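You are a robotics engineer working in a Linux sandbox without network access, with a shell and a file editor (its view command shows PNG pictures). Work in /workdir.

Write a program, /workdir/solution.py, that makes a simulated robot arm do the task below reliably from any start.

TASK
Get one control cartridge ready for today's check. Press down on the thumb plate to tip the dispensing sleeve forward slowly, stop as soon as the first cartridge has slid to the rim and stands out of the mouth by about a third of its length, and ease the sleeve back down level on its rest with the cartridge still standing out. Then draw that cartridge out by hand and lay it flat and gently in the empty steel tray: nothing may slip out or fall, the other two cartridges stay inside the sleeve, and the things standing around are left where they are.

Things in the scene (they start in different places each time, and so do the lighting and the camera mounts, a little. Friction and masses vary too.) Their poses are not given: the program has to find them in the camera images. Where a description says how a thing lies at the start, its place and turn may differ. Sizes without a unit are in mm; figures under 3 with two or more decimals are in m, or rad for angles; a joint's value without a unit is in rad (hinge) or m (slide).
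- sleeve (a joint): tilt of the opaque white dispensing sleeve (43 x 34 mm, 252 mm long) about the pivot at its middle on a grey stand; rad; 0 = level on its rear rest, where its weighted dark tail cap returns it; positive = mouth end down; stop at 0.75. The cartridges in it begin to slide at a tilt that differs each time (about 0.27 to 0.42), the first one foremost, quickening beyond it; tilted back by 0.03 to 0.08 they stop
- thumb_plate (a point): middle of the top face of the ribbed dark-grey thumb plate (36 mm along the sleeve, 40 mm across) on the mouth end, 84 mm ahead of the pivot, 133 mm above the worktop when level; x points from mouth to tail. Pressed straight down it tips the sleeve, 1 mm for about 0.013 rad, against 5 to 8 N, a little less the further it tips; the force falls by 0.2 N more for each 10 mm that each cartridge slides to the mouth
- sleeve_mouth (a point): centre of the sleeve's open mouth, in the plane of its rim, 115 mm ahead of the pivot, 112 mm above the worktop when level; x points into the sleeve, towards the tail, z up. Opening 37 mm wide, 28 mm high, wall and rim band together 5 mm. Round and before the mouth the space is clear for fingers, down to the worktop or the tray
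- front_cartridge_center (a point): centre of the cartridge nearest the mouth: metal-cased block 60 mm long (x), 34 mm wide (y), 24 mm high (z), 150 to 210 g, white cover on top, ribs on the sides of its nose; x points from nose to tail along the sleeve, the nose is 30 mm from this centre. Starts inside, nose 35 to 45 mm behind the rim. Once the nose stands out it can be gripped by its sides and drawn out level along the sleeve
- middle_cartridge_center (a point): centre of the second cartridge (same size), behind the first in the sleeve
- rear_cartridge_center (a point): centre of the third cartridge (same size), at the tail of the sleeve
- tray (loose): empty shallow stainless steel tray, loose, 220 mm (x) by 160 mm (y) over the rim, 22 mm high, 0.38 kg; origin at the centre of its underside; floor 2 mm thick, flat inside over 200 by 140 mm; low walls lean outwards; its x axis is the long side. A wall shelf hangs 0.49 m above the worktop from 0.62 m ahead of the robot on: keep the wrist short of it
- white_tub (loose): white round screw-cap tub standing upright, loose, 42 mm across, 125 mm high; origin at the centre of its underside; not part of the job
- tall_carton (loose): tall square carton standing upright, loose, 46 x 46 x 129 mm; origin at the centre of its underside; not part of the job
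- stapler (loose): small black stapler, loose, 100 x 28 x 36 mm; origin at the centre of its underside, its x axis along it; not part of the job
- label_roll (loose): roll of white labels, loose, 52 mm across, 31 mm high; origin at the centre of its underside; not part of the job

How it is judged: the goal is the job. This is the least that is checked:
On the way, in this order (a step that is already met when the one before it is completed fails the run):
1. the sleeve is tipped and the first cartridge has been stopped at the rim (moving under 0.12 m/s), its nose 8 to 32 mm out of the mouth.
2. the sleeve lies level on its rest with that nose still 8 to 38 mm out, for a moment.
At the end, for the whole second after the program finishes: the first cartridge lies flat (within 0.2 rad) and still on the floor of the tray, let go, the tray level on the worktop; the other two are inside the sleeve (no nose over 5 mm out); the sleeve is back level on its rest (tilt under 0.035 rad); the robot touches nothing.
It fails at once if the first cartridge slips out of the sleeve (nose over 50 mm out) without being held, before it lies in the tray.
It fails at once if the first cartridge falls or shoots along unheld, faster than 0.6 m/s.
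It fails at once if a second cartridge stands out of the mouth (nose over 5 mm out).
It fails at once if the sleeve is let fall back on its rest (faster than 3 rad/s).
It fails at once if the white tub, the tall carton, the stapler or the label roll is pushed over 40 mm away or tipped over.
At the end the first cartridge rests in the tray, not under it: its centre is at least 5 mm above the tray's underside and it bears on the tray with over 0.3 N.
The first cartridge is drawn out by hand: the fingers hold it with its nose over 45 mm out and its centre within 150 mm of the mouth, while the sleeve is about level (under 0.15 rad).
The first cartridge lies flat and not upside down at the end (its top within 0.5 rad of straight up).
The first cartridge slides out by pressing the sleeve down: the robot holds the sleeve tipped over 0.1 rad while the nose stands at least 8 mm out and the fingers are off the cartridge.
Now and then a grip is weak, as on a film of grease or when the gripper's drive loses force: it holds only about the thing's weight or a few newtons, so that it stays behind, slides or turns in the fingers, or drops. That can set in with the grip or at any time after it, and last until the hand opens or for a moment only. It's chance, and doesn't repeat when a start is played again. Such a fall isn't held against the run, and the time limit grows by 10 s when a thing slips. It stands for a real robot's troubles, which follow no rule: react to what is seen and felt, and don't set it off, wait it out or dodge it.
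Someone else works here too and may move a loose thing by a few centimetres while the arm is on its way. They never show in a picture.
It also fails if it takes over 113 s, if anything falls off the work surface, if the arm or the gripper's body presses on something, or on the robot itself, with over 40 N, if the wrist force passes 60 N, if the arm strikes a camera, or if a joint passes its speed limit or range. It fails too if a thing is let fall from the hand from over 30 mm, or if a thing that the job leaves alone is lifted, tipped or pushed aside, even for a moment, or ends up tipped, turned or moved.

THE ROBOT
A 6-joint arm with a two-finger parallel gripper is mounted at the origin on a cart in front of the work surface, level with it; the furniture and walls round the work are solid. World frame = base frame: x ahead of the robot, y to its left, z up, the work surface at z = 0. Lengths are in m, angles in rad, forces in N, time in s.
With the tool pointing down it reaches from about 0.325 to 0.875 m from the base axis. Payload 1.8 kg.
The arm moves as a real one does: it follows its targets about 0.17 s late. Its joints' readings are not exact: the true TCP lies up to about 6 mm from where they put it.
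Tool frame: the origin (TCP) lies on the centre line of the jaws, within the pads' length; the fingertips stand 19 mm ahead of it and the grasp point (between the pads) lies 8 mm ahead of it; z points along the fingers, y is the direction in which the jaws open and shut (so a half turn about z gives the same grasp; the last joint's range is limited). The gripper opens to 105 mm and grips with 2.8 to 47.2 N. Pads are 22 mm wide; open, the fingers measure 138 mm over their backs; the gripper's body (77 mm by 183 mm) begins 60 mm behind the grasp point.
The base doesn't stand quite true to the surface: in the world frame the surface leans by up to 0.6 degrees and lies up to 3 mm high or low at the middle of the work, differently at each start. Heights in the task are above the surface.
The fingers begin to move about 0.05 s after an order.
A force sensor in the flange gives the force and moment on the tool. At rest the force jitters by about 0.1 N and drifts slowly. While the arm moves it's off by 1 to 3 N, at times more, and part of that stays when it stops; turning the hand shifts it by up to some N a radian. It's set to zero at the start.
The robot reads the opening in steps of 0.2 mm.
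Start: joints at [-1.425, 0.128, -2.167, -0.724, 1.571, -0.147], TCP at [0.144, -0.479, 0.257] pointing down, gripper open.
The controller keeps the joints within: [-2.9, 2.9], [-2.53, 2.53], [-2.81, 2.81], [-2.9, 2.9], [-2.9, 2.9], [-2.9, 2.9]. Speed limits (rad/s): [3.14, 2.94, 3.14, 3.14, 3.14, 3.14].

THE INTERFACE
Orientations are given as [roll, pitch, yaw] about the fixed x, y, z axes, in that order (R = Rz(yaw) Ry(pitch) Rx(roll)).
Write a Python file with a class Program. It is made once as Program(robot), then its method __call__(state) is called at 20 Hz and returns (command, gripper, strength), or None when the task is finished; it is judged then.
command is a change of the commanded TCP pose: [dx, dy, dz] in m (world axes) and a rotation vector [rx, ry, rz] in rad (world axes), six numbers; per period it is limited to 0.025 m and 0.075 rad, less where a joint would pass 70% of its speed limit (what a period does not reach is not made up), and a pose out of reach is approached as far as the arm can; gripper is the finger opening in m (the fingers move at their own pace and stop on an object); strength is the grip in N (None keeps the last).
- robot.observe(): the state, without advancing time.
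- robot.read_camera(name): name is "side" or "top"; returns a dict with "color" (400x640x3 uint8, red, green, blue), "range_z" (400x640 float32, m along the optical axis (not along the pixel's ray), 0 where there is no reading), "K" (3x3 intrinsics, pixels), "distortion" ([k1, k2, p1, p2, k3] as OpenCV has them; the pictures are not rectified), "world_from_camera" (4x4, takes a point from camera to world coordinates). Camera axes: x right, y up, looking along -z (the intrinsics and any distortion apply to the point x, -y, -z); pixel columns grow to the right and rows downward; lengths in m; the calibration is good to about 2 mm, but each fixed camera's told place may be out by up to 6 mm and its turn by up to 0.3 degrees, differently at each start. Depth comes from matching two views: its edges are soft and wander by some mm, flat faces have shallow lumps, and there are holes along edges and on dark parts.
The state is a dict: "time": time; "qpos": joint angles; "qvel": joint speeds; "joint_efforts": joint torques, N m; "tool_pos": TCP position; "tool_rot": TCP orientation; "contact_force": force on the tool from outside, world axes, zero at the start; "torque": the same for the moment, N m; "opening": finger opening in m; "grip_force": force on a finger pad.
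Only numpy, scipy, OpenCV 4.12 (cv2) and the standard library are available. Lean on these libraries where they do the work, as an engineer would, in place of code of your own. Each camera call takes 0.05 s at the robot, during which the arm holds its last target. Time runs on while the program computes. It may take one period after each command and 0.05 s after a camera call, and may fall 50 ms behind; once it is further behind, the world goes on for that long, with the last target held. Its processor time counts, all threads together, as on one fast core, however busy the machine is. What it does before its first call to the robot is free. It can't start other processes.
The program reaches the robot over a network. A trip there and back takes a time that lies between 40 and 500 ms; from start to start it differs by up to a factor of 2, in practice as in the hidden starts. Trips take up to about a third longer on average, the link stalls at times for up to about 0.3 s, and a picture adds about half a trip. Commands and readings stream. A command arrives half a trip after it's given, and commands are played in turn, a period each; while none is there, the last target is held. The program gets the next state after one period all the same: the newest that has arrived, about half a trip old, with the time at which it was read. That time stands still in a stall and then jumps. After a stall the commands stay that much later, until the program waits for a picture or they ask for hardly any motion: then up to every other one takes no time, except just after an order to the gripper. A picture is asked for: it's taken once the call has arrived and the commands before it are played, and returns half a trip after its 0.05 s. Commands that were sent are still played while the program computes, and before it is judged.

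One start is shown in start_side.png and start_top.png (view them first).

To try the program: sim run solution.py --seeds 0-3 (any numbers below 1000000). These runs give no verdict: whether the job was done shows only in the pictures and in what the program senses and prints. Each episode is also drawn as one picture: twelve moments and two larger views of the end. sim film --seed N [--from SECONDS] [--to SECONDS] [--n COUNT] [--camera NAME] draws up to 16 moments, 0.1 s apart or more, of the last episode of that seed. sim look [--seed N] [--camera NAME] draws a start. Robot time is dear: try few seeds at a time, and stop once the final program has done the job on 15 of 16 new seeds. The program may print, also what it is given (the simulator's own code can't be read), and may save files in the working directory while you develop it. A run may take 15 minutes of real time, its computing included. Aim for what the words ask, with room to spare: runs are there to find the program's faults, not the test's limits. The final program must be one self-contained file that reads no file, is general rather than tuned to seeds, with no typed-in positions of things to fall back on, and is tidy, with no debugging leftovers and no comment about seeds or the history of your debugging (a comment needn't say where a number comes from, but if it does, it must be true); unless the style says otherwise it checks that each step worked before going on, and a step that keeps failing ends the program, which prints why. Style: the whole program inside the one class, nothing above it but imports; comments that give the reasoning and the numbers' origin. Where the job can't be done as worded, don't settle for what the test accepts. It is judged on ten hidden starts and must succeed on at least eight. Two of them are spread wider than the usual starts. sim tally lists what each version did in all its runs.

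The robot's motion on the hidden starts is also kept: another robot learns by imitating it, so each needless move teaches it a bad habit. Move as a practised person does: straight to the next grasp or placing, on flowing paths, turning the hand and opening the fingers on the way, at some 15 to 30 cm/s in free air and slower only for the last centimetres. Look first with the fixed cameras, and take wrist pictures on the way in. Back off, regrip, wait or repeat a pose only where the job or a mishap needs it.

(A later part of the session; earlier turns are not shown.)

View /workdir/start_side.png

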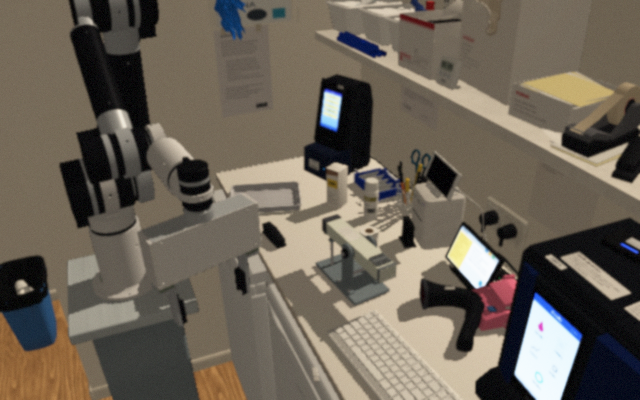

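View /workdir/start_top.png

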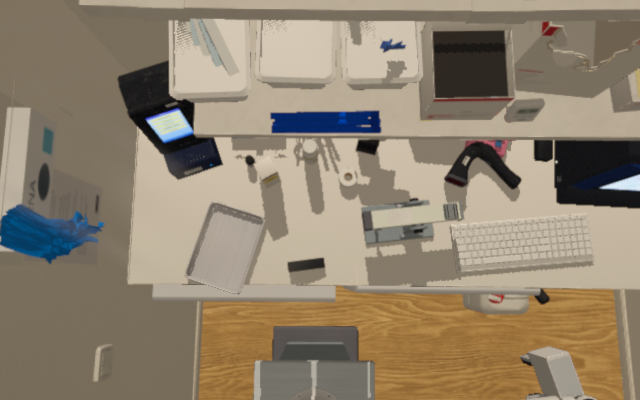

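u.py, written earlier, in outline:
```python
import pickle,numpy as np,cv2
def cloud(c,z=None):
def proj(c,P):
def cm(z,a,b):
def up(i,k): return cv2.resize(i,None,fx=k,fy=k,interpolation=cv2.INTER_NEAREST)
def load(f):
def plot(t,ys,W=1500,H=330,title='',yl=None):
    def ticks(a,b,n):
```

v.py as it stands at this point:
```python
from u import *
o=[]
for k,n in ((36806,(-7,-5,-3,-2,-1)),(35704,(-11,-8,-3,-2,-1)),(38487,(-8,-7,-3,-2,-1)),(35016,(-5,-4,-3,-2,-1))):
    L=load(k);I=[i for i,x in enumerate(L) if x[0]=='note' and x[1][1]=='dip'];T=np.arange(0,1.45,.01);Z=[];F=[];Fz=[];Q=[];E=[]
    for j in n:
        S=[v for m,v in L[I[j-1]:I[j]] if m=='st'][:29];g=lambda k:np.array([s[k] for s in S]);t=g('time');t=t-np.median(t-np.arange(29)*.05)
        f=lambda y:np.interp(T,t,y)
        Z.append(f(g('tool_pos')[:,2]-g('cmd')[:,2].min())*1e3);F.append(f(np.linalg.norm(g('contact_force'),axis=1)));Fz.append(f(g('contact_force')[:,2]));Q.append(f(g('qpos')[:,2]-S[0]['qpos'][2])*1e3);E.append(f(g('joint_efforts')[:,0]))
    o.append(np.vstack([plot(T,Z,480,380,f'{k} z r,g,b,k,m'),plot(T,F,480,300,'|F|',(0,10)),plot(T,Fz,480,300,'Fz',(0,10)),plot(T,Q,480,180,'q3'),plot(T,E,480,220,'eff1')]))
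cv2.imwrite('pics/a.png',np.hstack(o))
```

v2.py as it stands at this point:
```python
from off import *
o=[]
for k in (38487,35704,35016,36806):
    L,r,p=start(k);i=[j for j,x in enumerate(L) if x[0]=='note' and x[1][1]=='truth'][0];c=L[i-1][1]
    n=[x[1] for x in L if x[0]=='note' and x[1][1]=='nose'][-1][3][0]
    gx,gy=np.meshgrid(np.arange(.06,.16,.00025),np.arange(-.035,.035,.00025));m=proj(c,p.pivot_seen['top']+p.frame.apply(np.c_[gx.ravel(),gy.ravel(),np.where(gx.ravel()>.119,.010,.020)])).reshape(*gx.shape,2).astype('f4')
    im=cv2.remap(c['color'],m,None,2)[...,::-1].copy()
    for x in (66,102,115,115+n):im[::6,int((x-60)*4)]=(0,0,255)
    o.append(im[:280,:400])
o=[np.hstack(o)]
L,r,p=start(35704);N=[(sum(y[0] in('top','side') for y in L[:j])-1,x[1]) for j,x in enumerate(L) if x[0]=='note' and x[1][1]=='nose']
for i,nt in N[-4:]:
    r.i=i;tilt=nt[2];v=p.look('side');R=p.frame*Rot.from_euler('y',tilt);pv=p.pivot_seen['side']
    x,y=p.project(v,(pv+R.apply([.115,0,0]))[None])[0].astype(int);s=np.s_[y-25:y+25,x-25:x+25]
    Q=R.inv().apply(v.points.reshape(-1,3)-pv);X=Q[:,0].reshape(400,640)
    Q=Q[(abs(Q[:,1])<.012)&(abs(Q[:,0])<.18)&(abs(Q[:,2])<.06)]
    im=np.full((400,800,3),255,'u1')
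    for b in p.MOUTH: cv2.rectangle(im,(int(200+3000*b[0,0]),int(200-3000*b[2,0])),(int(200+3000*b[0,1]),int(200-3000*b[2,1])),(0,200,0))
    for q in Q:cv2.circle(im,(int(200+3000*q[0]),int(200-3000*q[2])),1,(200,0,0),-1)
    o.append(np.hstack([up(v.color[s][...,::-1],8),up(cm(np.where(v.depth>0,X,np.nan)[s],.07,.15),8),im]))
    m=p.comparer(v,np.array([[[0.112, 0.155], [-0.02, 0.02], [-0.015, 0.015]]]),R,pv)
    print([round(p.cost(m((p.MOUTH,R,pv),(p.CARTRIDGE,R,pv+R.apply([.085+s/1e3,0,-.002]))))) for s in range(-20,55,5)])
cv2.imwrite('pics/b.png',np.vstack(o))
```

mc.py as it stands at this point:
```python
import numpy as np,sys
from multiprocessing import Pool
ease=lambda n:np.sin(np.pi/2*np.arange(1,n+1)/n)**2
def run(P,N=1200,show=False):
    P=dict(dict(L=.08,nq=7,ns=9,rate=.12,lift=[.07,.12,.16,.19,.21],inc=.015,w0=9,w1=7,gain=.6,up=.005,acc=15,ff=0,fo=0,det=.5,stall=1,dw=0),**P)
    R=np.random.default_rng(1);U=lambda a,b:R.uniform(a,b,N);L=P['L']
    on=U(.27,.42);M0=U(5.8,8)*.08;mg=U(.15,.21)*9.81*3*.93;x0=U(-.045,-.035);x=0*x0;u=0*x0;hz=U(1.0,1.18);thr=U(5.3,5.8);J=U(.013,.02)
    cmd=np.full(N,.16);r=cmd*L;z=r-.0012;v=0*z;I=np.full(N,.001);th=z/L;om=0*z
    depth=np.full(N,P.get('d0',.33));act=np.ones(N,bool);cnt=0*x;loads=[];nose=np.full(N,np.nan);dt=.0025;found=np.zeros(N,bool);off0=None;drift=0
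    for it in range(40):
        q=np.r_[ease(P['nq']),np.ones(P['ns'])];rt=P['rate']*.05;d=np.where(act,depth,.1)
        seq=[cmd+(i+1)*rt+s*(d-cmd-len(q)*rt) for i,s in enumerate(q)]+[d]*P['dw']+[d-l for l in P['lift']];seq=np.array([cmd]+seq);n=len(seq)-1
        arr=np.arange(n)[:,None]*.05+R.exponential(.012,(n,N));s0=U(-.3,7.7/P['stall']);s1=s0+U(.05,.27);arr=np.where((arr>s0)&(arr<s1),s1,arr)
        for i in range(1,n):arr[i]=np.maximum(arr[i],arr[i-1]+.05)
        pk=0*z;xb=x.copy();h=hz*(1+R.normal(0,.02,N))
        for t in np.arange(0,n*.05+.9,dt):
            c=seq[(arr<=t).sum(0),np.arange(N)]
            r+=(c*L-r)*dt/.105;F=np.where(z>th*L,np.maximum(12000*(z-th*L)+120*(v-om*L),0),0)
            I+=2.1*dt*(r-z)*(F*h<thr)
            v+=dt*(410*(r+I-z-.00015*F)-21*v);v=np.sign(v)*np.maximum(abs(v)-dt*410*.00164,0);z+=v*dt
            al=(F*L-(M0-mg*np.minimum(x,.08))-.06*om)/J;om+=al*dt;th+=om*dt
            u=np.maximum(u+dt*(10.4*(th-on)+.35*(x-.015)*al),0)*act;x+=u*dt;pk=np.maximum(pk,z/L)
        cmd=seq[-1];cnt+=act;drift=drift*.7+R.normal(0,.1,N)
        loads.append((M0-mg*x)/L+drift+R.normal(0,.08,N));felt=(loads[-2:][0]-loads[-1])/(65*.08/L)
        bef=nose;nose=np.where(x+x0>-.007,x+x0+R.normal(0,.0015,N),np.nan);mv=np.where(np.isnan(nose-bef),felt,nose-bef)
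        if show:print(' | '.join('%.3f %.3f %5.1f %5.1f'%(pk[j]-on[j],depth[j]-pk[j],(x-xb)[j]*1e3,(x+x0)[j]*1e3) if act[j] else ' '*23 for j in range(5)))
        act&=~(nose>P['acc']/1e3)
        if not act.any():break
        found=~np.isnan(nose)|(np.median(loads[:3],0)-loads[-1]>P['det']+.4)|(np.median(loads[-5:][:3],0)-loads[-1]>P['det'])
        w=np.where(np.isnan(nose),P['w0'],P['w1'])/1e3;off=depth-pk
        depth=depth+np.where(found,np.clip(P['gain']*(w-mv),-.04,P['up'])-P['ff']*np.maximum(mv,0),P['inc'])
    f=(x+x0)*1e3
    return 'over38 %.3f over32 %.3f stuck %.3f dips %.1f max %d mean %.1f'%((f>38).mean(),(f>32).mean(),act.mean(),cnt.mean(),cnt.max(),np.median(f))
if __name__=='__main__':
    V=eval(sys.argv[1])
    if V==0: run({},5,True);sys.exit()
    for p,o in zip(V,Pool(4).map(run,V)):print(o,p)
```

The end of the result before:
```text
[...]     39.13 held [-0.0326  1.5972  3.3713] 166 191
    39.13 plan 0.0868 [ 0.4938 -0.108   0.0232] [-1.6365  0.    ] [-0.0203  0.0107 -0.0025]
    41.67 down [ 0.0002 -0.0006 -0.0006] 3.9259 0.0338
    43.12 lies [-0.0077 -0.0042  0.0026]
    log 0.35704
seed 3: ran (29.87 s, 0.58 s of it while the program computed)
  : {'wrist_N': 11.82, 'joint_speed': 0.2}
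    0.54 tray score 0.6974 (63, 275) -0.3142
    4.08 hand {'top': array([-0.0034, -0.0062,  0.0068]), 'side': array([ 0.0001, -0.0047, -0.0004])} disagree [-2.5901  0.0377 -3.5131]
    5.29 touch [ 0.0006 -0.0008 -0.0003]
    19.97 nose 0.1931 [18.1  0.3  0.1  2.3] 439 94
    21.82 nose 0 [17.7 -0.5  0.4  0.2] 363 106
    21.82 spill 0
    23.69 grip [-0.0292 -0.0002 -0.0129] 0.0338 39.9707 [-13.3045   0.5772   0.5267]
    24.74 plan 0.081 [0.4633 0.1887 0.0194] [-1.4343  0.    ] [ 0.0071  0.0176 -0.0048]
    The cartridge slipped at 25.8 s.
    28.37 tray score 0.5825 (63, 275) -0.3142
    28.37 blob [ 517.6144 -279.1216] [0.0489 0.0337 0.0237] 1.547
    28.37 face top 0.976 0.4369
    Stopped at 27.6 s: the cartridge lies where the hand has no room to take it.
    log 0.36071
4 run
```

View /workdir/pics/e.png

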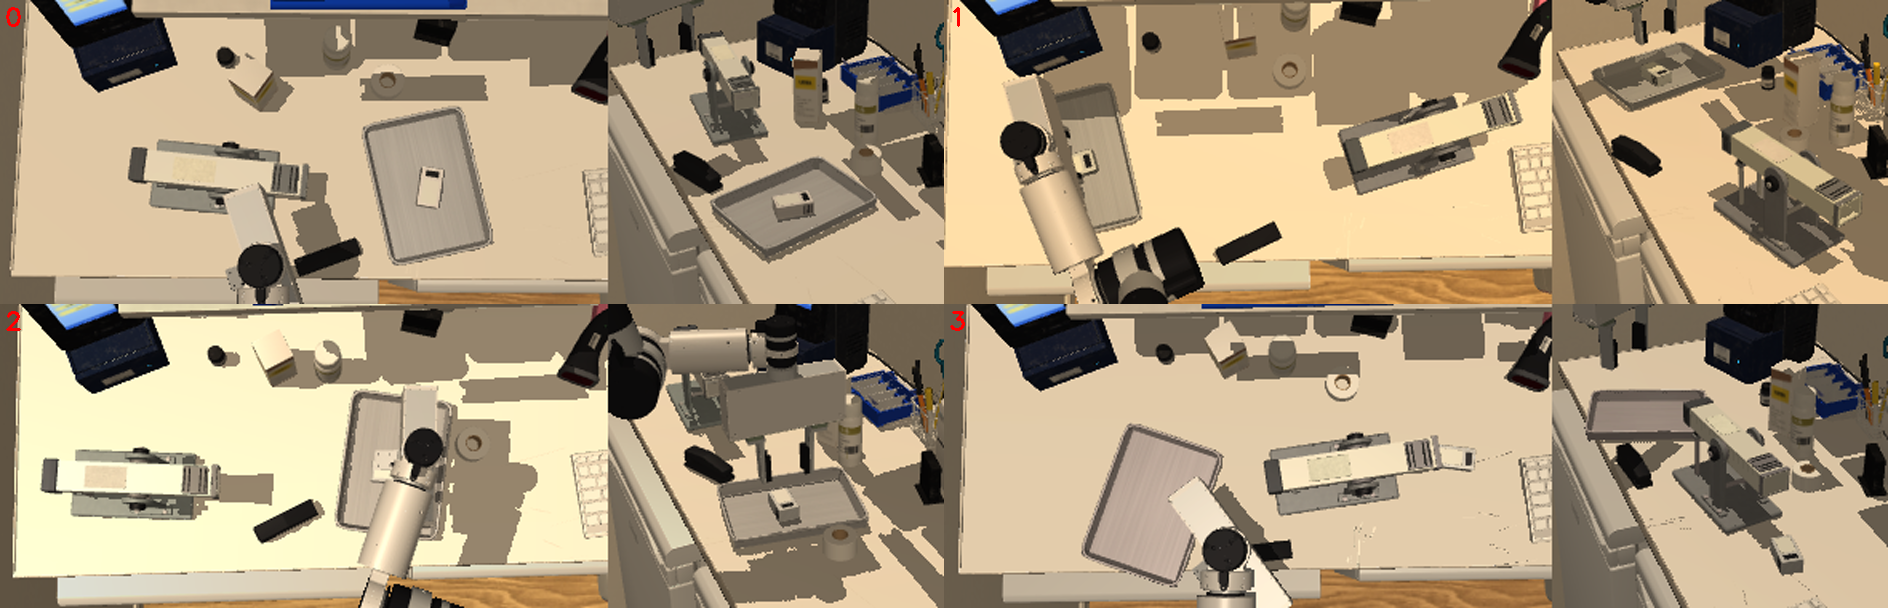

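```bash
cd /workdir; sed -z 's/\n *[0-9.]* dip/ dip/g' last.txt | grep -e ' nose' -e ^seed; cat > v.py <<'E'
from u import *
import sys
o=[]
for k in sys.argv[1:]:
    L=load(k);I=[i for i,x in enumerate(L) if x[0]=='note' and x[1][1]=='dip'];T=np.arange(0,.85,.01);Z=[];F=[];Q=[]
    for j in range(-5,0):
        S=[v for m,v in L[I[j]:] if m=='st'][:18];g=lambda k:np.array([s[k] for s in S]);t=g('time');t=t-np.median(t-np.arange(18)*.05)
        f=lambda y:np.interp(T,t,y);print(k,j,np.diff(t).max().round(2),np.diff(t).argmax())
        Z.append(f(g('tool_pos')[:,2])*1e3);F.append(f(np.linalg.norm(g('contact_force'),axis=1)));Q.append(f(g('qpos')[:,2])*1e3)
    o.append(np.vstack([plot(T,Z,480,380,f'{k} z r,g,b,k,m'),plot(T,F,480,300,'|F|',(0,10)),plot(T,Q-Q[0][0],480,180,'q3')]))
cv2.imwrite('pics/a.png',np.hstack(o))
E
python3 v.py 37375 38487 35704 36071; cat > v2.py <<'E'
from u import *
from scipy.spatial.transform import Rotation as Rot
import sys
o=[]
for k in sys.argv[1:]:
    L=load(k);i=[j for j,x in enumerate(L) if x[0]=='note' and x[1][1]=='held'][0];c=[v for n,v in L[:i] if n=='side'][-1];st=c['st']
    x,y=proj(c,st['tool_pos']-[0,0,.015])[0].astype(int);s=np.s_[y-25:y+25,x-25:x+25];P=cloud(c)
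    Q=Rot.from_euler('xyz',st['tool_rot']).inv().apply(P.reshape(-1,3)-st['tool_pos']);Q=Q[(abs(Q[:,1])<.014)&(abs(Q[:,0])<.08)&(abs(Q[:,2])<.06)]
    im=np.full((400,500,3),255,'u1');im[20::30]=200;im[:,10::30]=200
    for q in Q:cv2.circle(im,(int(250+3000*q[0]),int(200+3000*q[2])),1,(200,0,0),-1)
    o.append(np.hstack([up(c['color'][s][...,::-1],8),up(cm(P[...,2],0,.15)[s],8),im]))
cv2.imwrite('pics/b.png',np.vstack(o))
E
python3 v2.py 38487 35704 37375
```

View /workdir/pics/a.png

View /workdir/pics/b.png

```text
seed 0: ran (47.1 s, 0.73 s of it while the program computed)
    8.32 nose 0.1318 [-25.2  -0.6   0.7   2.8] 0 95 dip 0.33 F 6.79 moved 0.0 0.0
    9.77 nose 0.1543 [-21.8  -0.2  -0.5   1.9] 2 79 dip 0.355 F 6.75 moved 0.7 0.7
    11.22 nose 0.1758 [-21.4  -0.5   0.2   2.5] 4 77 dip 0.38 F 6.56 moved 2.9 2.9
    12.68 nose 0.1945 [-19.6  -0.4   0.    1.5] 2 73 dip 0.405 F 6.94 moved -5.8 -5.8
    14.11 nose 0.2134 [-18.7  -1.2   0.3   2.4] 4 77 dip 0.43 F 7.13 moved -2.9 -2.9
    15.51 nose 0.2325 [-20.7  -0.3   1.8   1.9] 1 73 dip 0.455 F 6.36 moved 11.9 11.9
    16.92 nose 0.2539 [-18.4  -1.    1.5   3.5] 2 79 dip 0.48 F 5.3 moved 16.3 16.3
    18.38 nose 0.2373 [-19.1  -0.6   0.9   2.1] 2 73 dip 0.4626 F 5.43 moved -2.0 -2.0
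    19.86 nose 0.2443 [-9.8 -0.2  0.8  1.4] 33 73 dip 0.4734 F 5.18 moved 3.9 3.9
    21.27 nose 0.2463 [-4.7 -0.2  2.5  1.4] 68 76 dip 0.4735 F 4.52 moved 5.1 10.2
    22.72 nose 0.2416 [8.3 0.3 0.3 2.1] 153 80 dip 0.4713 F 3.59 moved 13.1 14.3
    24.38 nose 0.2282 [29.   0.2  0.5  2.2] 422 83
    26.57 nose 0 [27.5 -0.1  0.1  0.7] 354 76
seed 1: ran (32.22 s, 1.14 s of it while the program computed)
    6.94 nose 0.129 [-20.   -0.7  -2.1   1.1] 0 97 dip 0.33 F 6.15 moved 0.0 0.0
    8.32 nose 0.1456 [-20.   -0.1  -2.1   1.5] 0 95 dip 0.355 F 6.32 moved -2.7 -2.7
    9.65 nose 0.1663 [-20.   -0.7  -1.6   0.5] 0 97 dip 0.38 F 6.12 moved 3.1 3.1
    10.96 nose 0.1878 [-11.6   0.1  -2.4   1.4] 0 94 dip 0.405 F 6.18 moved -0.9 -0.9
    12.41 nose 0.2083 [-20.   -0.2  -2.1   1.2] 0 113 dip 0.43 F 6.07 moved 1.7 1.7
    13.82 nose 0.2258 [-20.    0.3  -1.8   1.2] 0 85 dip 0.455 F 4.46 moved 24.7 24.7
    15.22 nose 0.1971 [-5.4  0.2 -0.3  1.5] 16 93 dip 0.4216 F 4.05 moved 6.4 6.4
    16.57 nose 0.1986 [-4.   0.4 -0.8  1.1] 25 91 dip 0.4229 F 4.07 moved -0.3 -0.3
    17.87 nose 0.2082 [ 6.5 -0.1 -2.3  0.6] 141 93 dip 0.4337 F 3.51 moved 8.5 8.5
    19.26 nose 0.2131 [35.4 -0.4 -2.7 -1.3] 927 115
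    21.15 nose 0 [35.8  0.3 -2.7 -1.8] 1012 140
seed 2: ran (44.57 s, 0.57 s of it while the program computed)
    8.78 nose 0.1348 [-24.8  -0.4   0.3   1.6] 3 75 dip 0.33 F 6.78 moved 0.0 0.0
    10.27 nose 0.1544 [-25.9  -0.1   0.2   1.1] 1 72 dip 0.355 F 6.8 moved -0.3 -0.3
    11.68 nose 0.1744 [-22.6  -0.2  -0.    0.7] 1 79 dip 0.38 F 7.05 moved -3.8 -3.8
    13.11 nose 0.1915 [-21.2  -0.3   0.9   0.5] 4 64 dip 0.405 F 7.01 moved 0.6 0.6
    14.60 nose 0.2111 [-20.3  -0.4   0.6   1.3] 2 61 dip 0.43 F 6.69 moved 4.8 4.8
    16.04 nose 0.2327 [-20.3  -0.2   1.   -0. ] 1 67 dip 0.455 F 6.43 moved 4.0 4.0
    17.43 nose 0.2376 [-17.9   0.2   0.6  -0.5] 5 67 dip 0.4609 F 5.72 moved 10.9 10.9
    18.87 nose 0.2283 [-18.5  -1.7   0.4   0.2] 6 69 dip 0.4536 F 5.49 moved 3.5 3.5
    20.30 nose 0.2321 [-14.1  -0.4   0.6  -0.5] 17 65 dip 0.4604 F 4.99 moved 7.7 7.7
    21.77 nose 0.2359 [-6.6 -0.1  1.6 -0.9] 51 67 dip 0.4593 F 4.75 moved 3.7 3.7
    23.17 nose 0.2339 [ 4.7  0.1  0.1 -1.2] 107 68 dip 0.4597 F 4.14 moved 11.3 9.4
    24.60 nose 0.2157 [15.8  0.2 -0.3  0.7] 199 78
    26.64 nose 0 [14.   0.1  0.5  0.1] 202 68
    32.82 nose 0 [14.9  0.4  0.8 -0.4] 207 72
seed 3: ran (29.87 s, 0.58 s of it while the program computed)
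    7.31 nose 0.1252 [-16.3  -1.1   1.4   1.2] 3 94 dip 0.33 F 5.87 moved 0.0 0.0
    8.71 nose 0.1437 [-16.5  -0.6   1.9   1.4] 2 90 dip 0.355 F 5.64 moved 3.4 3.4
    10.15 nose 0.1651 [-15.7  -0.9   2.3   1.2] 1 89 dip 0.38 F 5.85 moved -3.1 -3.1
    11.55 nose 0.1851 [-15.3  -0.4   1.1   1.3] 1 85 dip 0.405 F 5.72 moved 2.0 2.0
    12.94 nose 0.2064 [-12.8  -0.5   1.6   2.1] 3 85 dip 0.43 F 5.95 moved -3.5 -3.5
    14.32 nose 0.2315 [-11.6  -0.4   2.    1.7] 3 91 dip 0.455 F 5.68 moved 4.1 4.1
    15.72 nose 0.2518 [ 2.  -0.8  1.1  0. ] 99 94 dip 0.48 F 3.34 moved 36.0 36.0
    17.12 nose 0.2028 [8.6 0.1 1.2 0.9] 194 97 dip 0.4256 F 3.02 moved 6.6 4.9
    18.56 nose 0.1971 [12.7  0.1  2.6  1.4] 285 88 dip 0.4205 F 2.61 moved 4.1 6.4
    19.97 nose 0.1931 [18.1  0.3  0.1  2.3] 439 94
    21.82 nose 0 [17.7 -0.5  0.4  0.2] 363 106
seed 0 drawn, picture: /workdir/pics/film_40_0.png
seed 1 drawn, picture: /workdir/pics/film_40_1.png
seed 2 drawn, picture: /workdir/pics/film_40_2.png
seed 3 drawn, picture: /workdir/pics/film_40_3.png
37375 -5 0.07 14
37375 -4 0.07 4
37375 -3 0.09 4
37375 -2 0.11 5
37375 -1 0.08 8
38487 -5 0.09 8
38487 -4 0.08 4
38487 -3 0.09 3
38487 -2 0.1 16
38487 -1 0.09 12
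35704 -5 0.08 14
35704 -4 0.18 0
35704 -3 0.08 3
35704 -2 0.08 4
35704 -1 0.08 3
36071 -5 0.08 11
36071 -4 0.24 12
36071 -3 0.08 9
36071 -2 0.1 2
36071 -1 0.07 8
```

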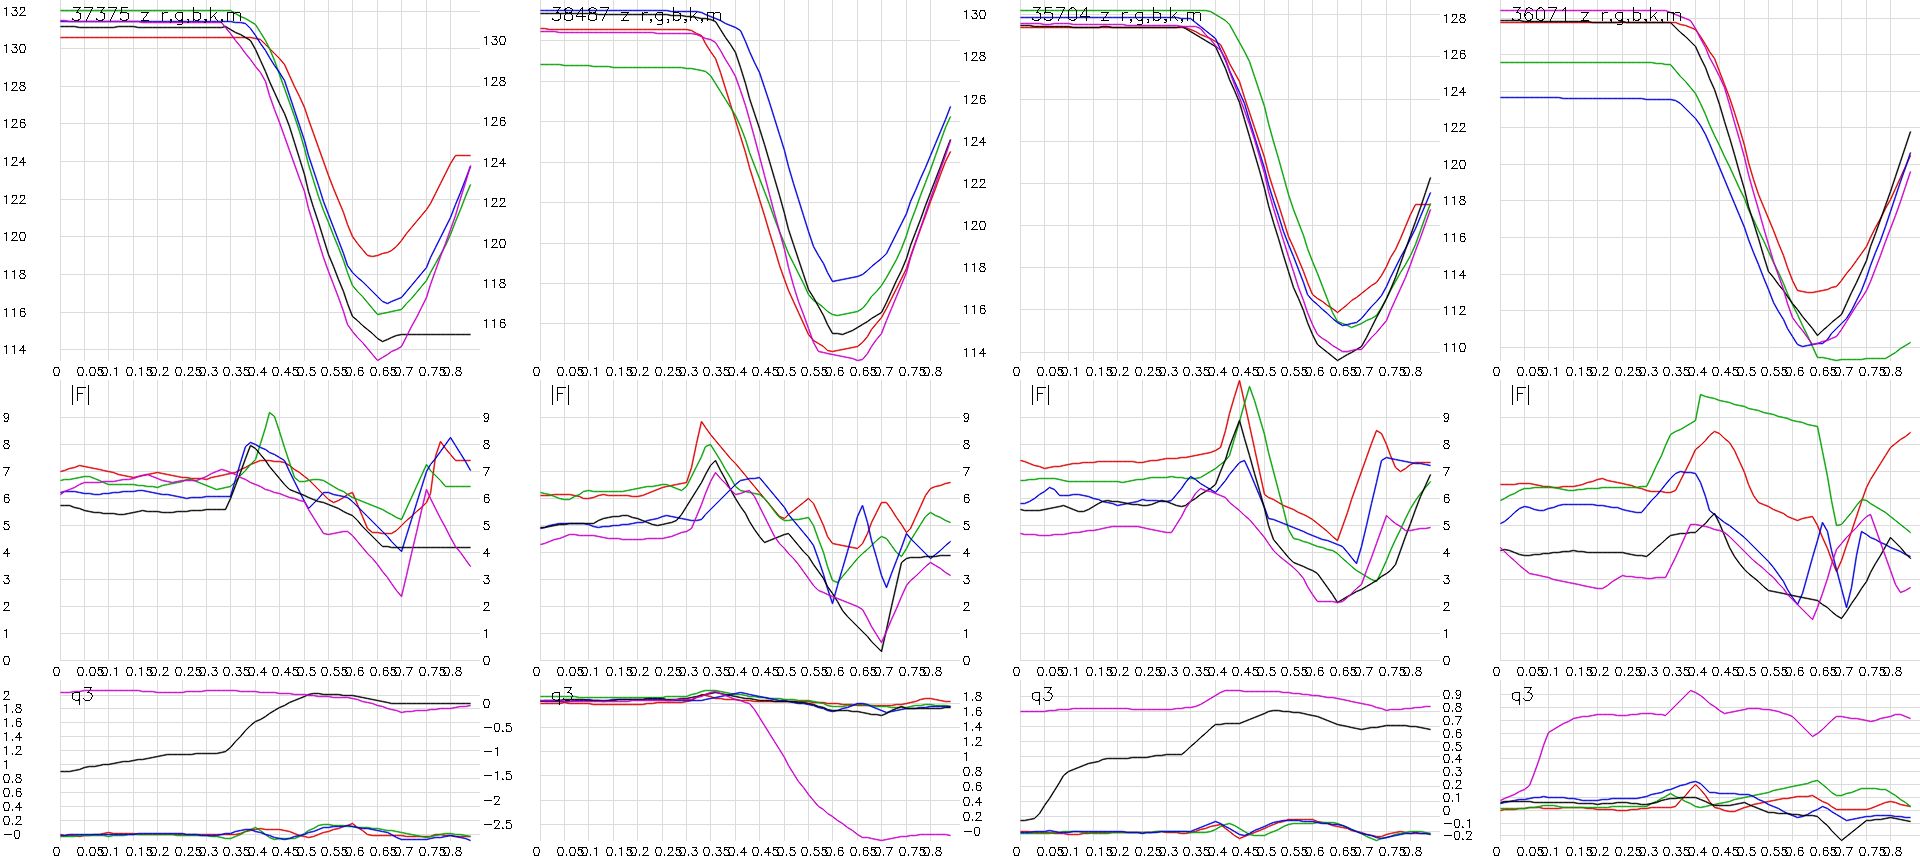

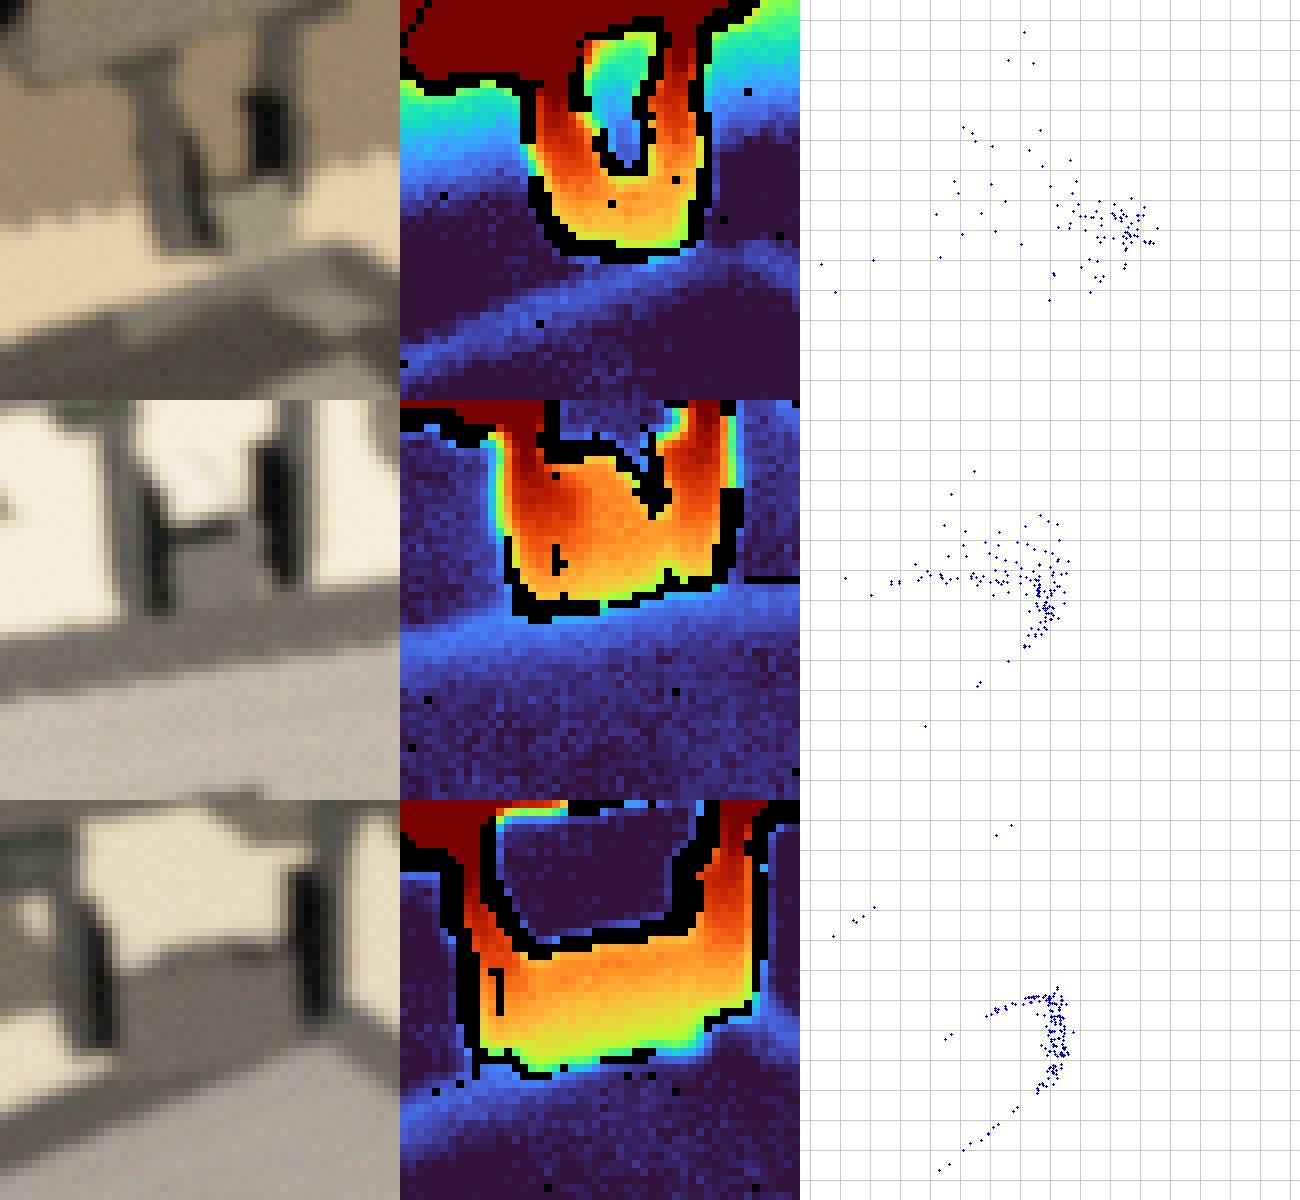

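```bash
cd /workdir; export OMP_NUM_THREADS=1; cat > v.py <<'E'
from u import *
from scipy.optimize import fsolve
def fk(q2,q3,a3): return np.array([.3937*np.sin(q2)+.3212*np.sin(q2-q3)+.2038*np.sin(a3)+.1972*np.cos(a3),.277+.3937*np.cos(q2)+.3212*np.cos(q2-q3)+.2038*np.cos(a3)-.1972*np.sin(a3)])
for k in (37375,38487,35704,36071):
    L=load(k);I=[i for i,x in enumerate(L) if x[0]=='note' and x[1][1]=='dip'];S=[v for n,v in L[:I[0]] if n=='st'];a=[s for s in S if np.allclose(s['tool_pos'][:2],S[-1]['cmd'][:2],atol=1e-9,rtol=0)][0]
    q=a['qpos'];a3=q[1]-q[2]+q[3];r,z0=fk(q[1],q[2],a3);o=[]
    for dz in(.01,.02,.03):
        up=z0-dz/2-.08;lean=dz*up/(.197*(r-.204)+.204*up);o.append(fsolve(lambda x:fk(*x,a3+lean)-[r,z0-dz],q[1:3])[1]-q[2])
    print(k,np.array(o)*1e3,a['qvel'].round(3))
    R=[[v for n,v in L[:i] if n=='st'][-1] for i in I]
    print(np.array([s['qpos'][2]-q[2] for s in R])*1e3);print(np.array([s['joint_efforts'][2] for s in [a]+R]).round(1))
E
python3 v.py
sed -i "s/-P\['ff'\]\*np.maximum(mv,0)/-np.where((loads[-1]<P.get('fl',5.3))\&(loads[-1]>P.get('f2',0)),P.get('ffl',P['ff']),P['ff'])*np.clip(mv,0,P.get('mx',1))/; s/-.04,P\['up'\])/-.04,P['up']*w)/" mc.py
python3 mc.py "[dict(dict(L=.085,nq=4,ns=2,rate=0,inc=.025,w0=9,w1=5,gain=1.5,up=1.2,acc=15,ff=.4,det=.4),**d) for d in [{},dict(ffl=1),dict(ffl=1.4),dict(ffl=1,gain=1),dict(ffl=1.4,gain=1,mx=.015),dict(ffl=1.4,gain=1,mx=.015,ff=0),dict(ffl=1.2,f2=3),dict(ffl=1.2,mx=.015,ns=1),dict(ffl=1.2,mx=.015,nq=3),dict(ffl=1.2,mx=.015,w1=7),dict(ffl=1.2,mx=.015,inc=.02),dict(ffl=1.2,mx=.015,acc=14),dict(ffl=1.2,mx=.015,stall=.001),dict(stall=.001),dict(ffl=1.2,mx=.015,lift=[.07,.12,.15,.17]),dict(ffl=1.2,mx=.015,lift=[.09,.15,.19,.22])]]" | sed "s/'L.*'det': 0.4//"
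```

```text
37375 [-0.0089 -0.0984 -0.2624] [ 0.002  0.027 -0.004 -0.028  0.001  0.004]
[-0.4933 -0.5175 -0.5396 -0.5571 -0.5404 -0.5276 -0.5613 -0.5473 -0.5392  0.1916  1.4765]
[-1.4  3.3  3.5  3.8  4.4  5.   5.8  6.8  8.5 10.6 14.8 12.3]
38487 [ 0.0345  0.0273 -0.0142] [-0.003  0.002  0.001 -0.003  0.001 -0.001]
[1.0528 1.0398 1.0461 1.0227 1.023  1.1732 1.1026 1.0949 1.0712]
[15.1 16.3 15.9 15.5 14.7 14.2 11.7  7.7  3.7 -0.3]
35704 [-0.0066 -0.0849 -0.2273] [-0.002  0.019 -0.005 -0.021 -0.003  0.003]
[-0.5863 -0.574  -0.5875 -0.6042 -0.6137 -0.6173 -0.6132 -0.6204 -0.6256 -0.4966  0.984 ]
[-1.3  3.2  3.6  4.   4.6  5.3  6.1  7.2  8.7 10.6 15.6 14.6]
36071 [ 0.0087 -0.041  -0.1396] [-0.002  0.015 -0.002 -0.013 -0.004 -0.003]
[ 0.0181 -0.0001  0.0048  0.0159  0.0023  0.0224  0.0711  0.031   0.0714]
[ 0.4  2.6  2.9  3.2  3.4  3.7  4.1  6.  11.1 16.4]
over38 0.041 over32 0.060 stuck 0.000 dips 11.6 max 23 mean 18.2 {}
over38 0.036 over32 0.050 stuck 0.000 dips 14.3 max 29 mean 17.4 {, 'ffl': 1}
over38 0.039 over32 0.058 stuck 0.000 dips 16.5 max 34 mean 17.1 {, 'ffl': 1.4}
over38 0.038 over32 0.052 stuck 0.000 dips 14.1 max 31 mean 17.2 {, 'ffl': 1}
over38 0.037 over32 0.060 stuck 0.000 dips 15.7 max 31 mean 16.7 {, 'ffl': 1.4, 'mx': 0.015}
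over38 0.034 over32 0.062 stuck 0.000 dips 15.4 max 29 mean 16.8 {, 'ffl': 1.4, 'mx': 0.015}
over38 0.043 over32 0.060 stuck 0.000 dips 15.1 max 32 mean 17.4 {, 'ffl': 1.2, 'f2': 3}
over38 0.061 over32 0.084 stuck 0.000 dips 16.1 max 28 mean 17.2 {, 'ffl': 1.2, 'mx': 0.015}
over38 0.048 over32 0.074 stuck 0.000 dips 15.6 max 27 mean 17.0 {, 'ffl': 1.2, 'mx': 0.015}
over38 0.038 over32 0.055 stuck 0.000 dips 12.9 max 21 mean 18.1 {, 'ffl': 1.2, 'mx': 0.015}
over38 0.049 over32 0.067 stuck 0.000 dips 15.9 max 28 mean 17.2 {, 'ffl': 1.2, 'mx': 0.015}
over38 0.037 over32 0.056 stuck 0.000 dips 14.3 max 28 mean 16.1 {, 'ffl': 1.2, 'mx': 0.015}
over38 0.000 over32 0.001 stuck 0.000 dips 15.2 max 25 mean 16.7 {, 'ffl': 1.2, 'mx': 0.015, 'stall': 0.001}
over38 0.003 over32 0.006 stuck 0.000 dips 11.9 max 24 mean 17.8 {, 'stall': 0.001}
over38 0.040 over32 0.063 stuck 0.000 dips 14.8 max 28 mean 17.1 {, 'ffl': 1.2, 'mx': 0.015, 'lift': [0.07, 0.12, 0.15, 0.17]}
over38 0.043 over32 0.062 stuck 0.000 dips 14.6 max 27 mean 17.3 {, 'ffl': 1.2, 'mx': 0.015, 'lift': [0.09, 0.15, 0.19, 0.22]}
```

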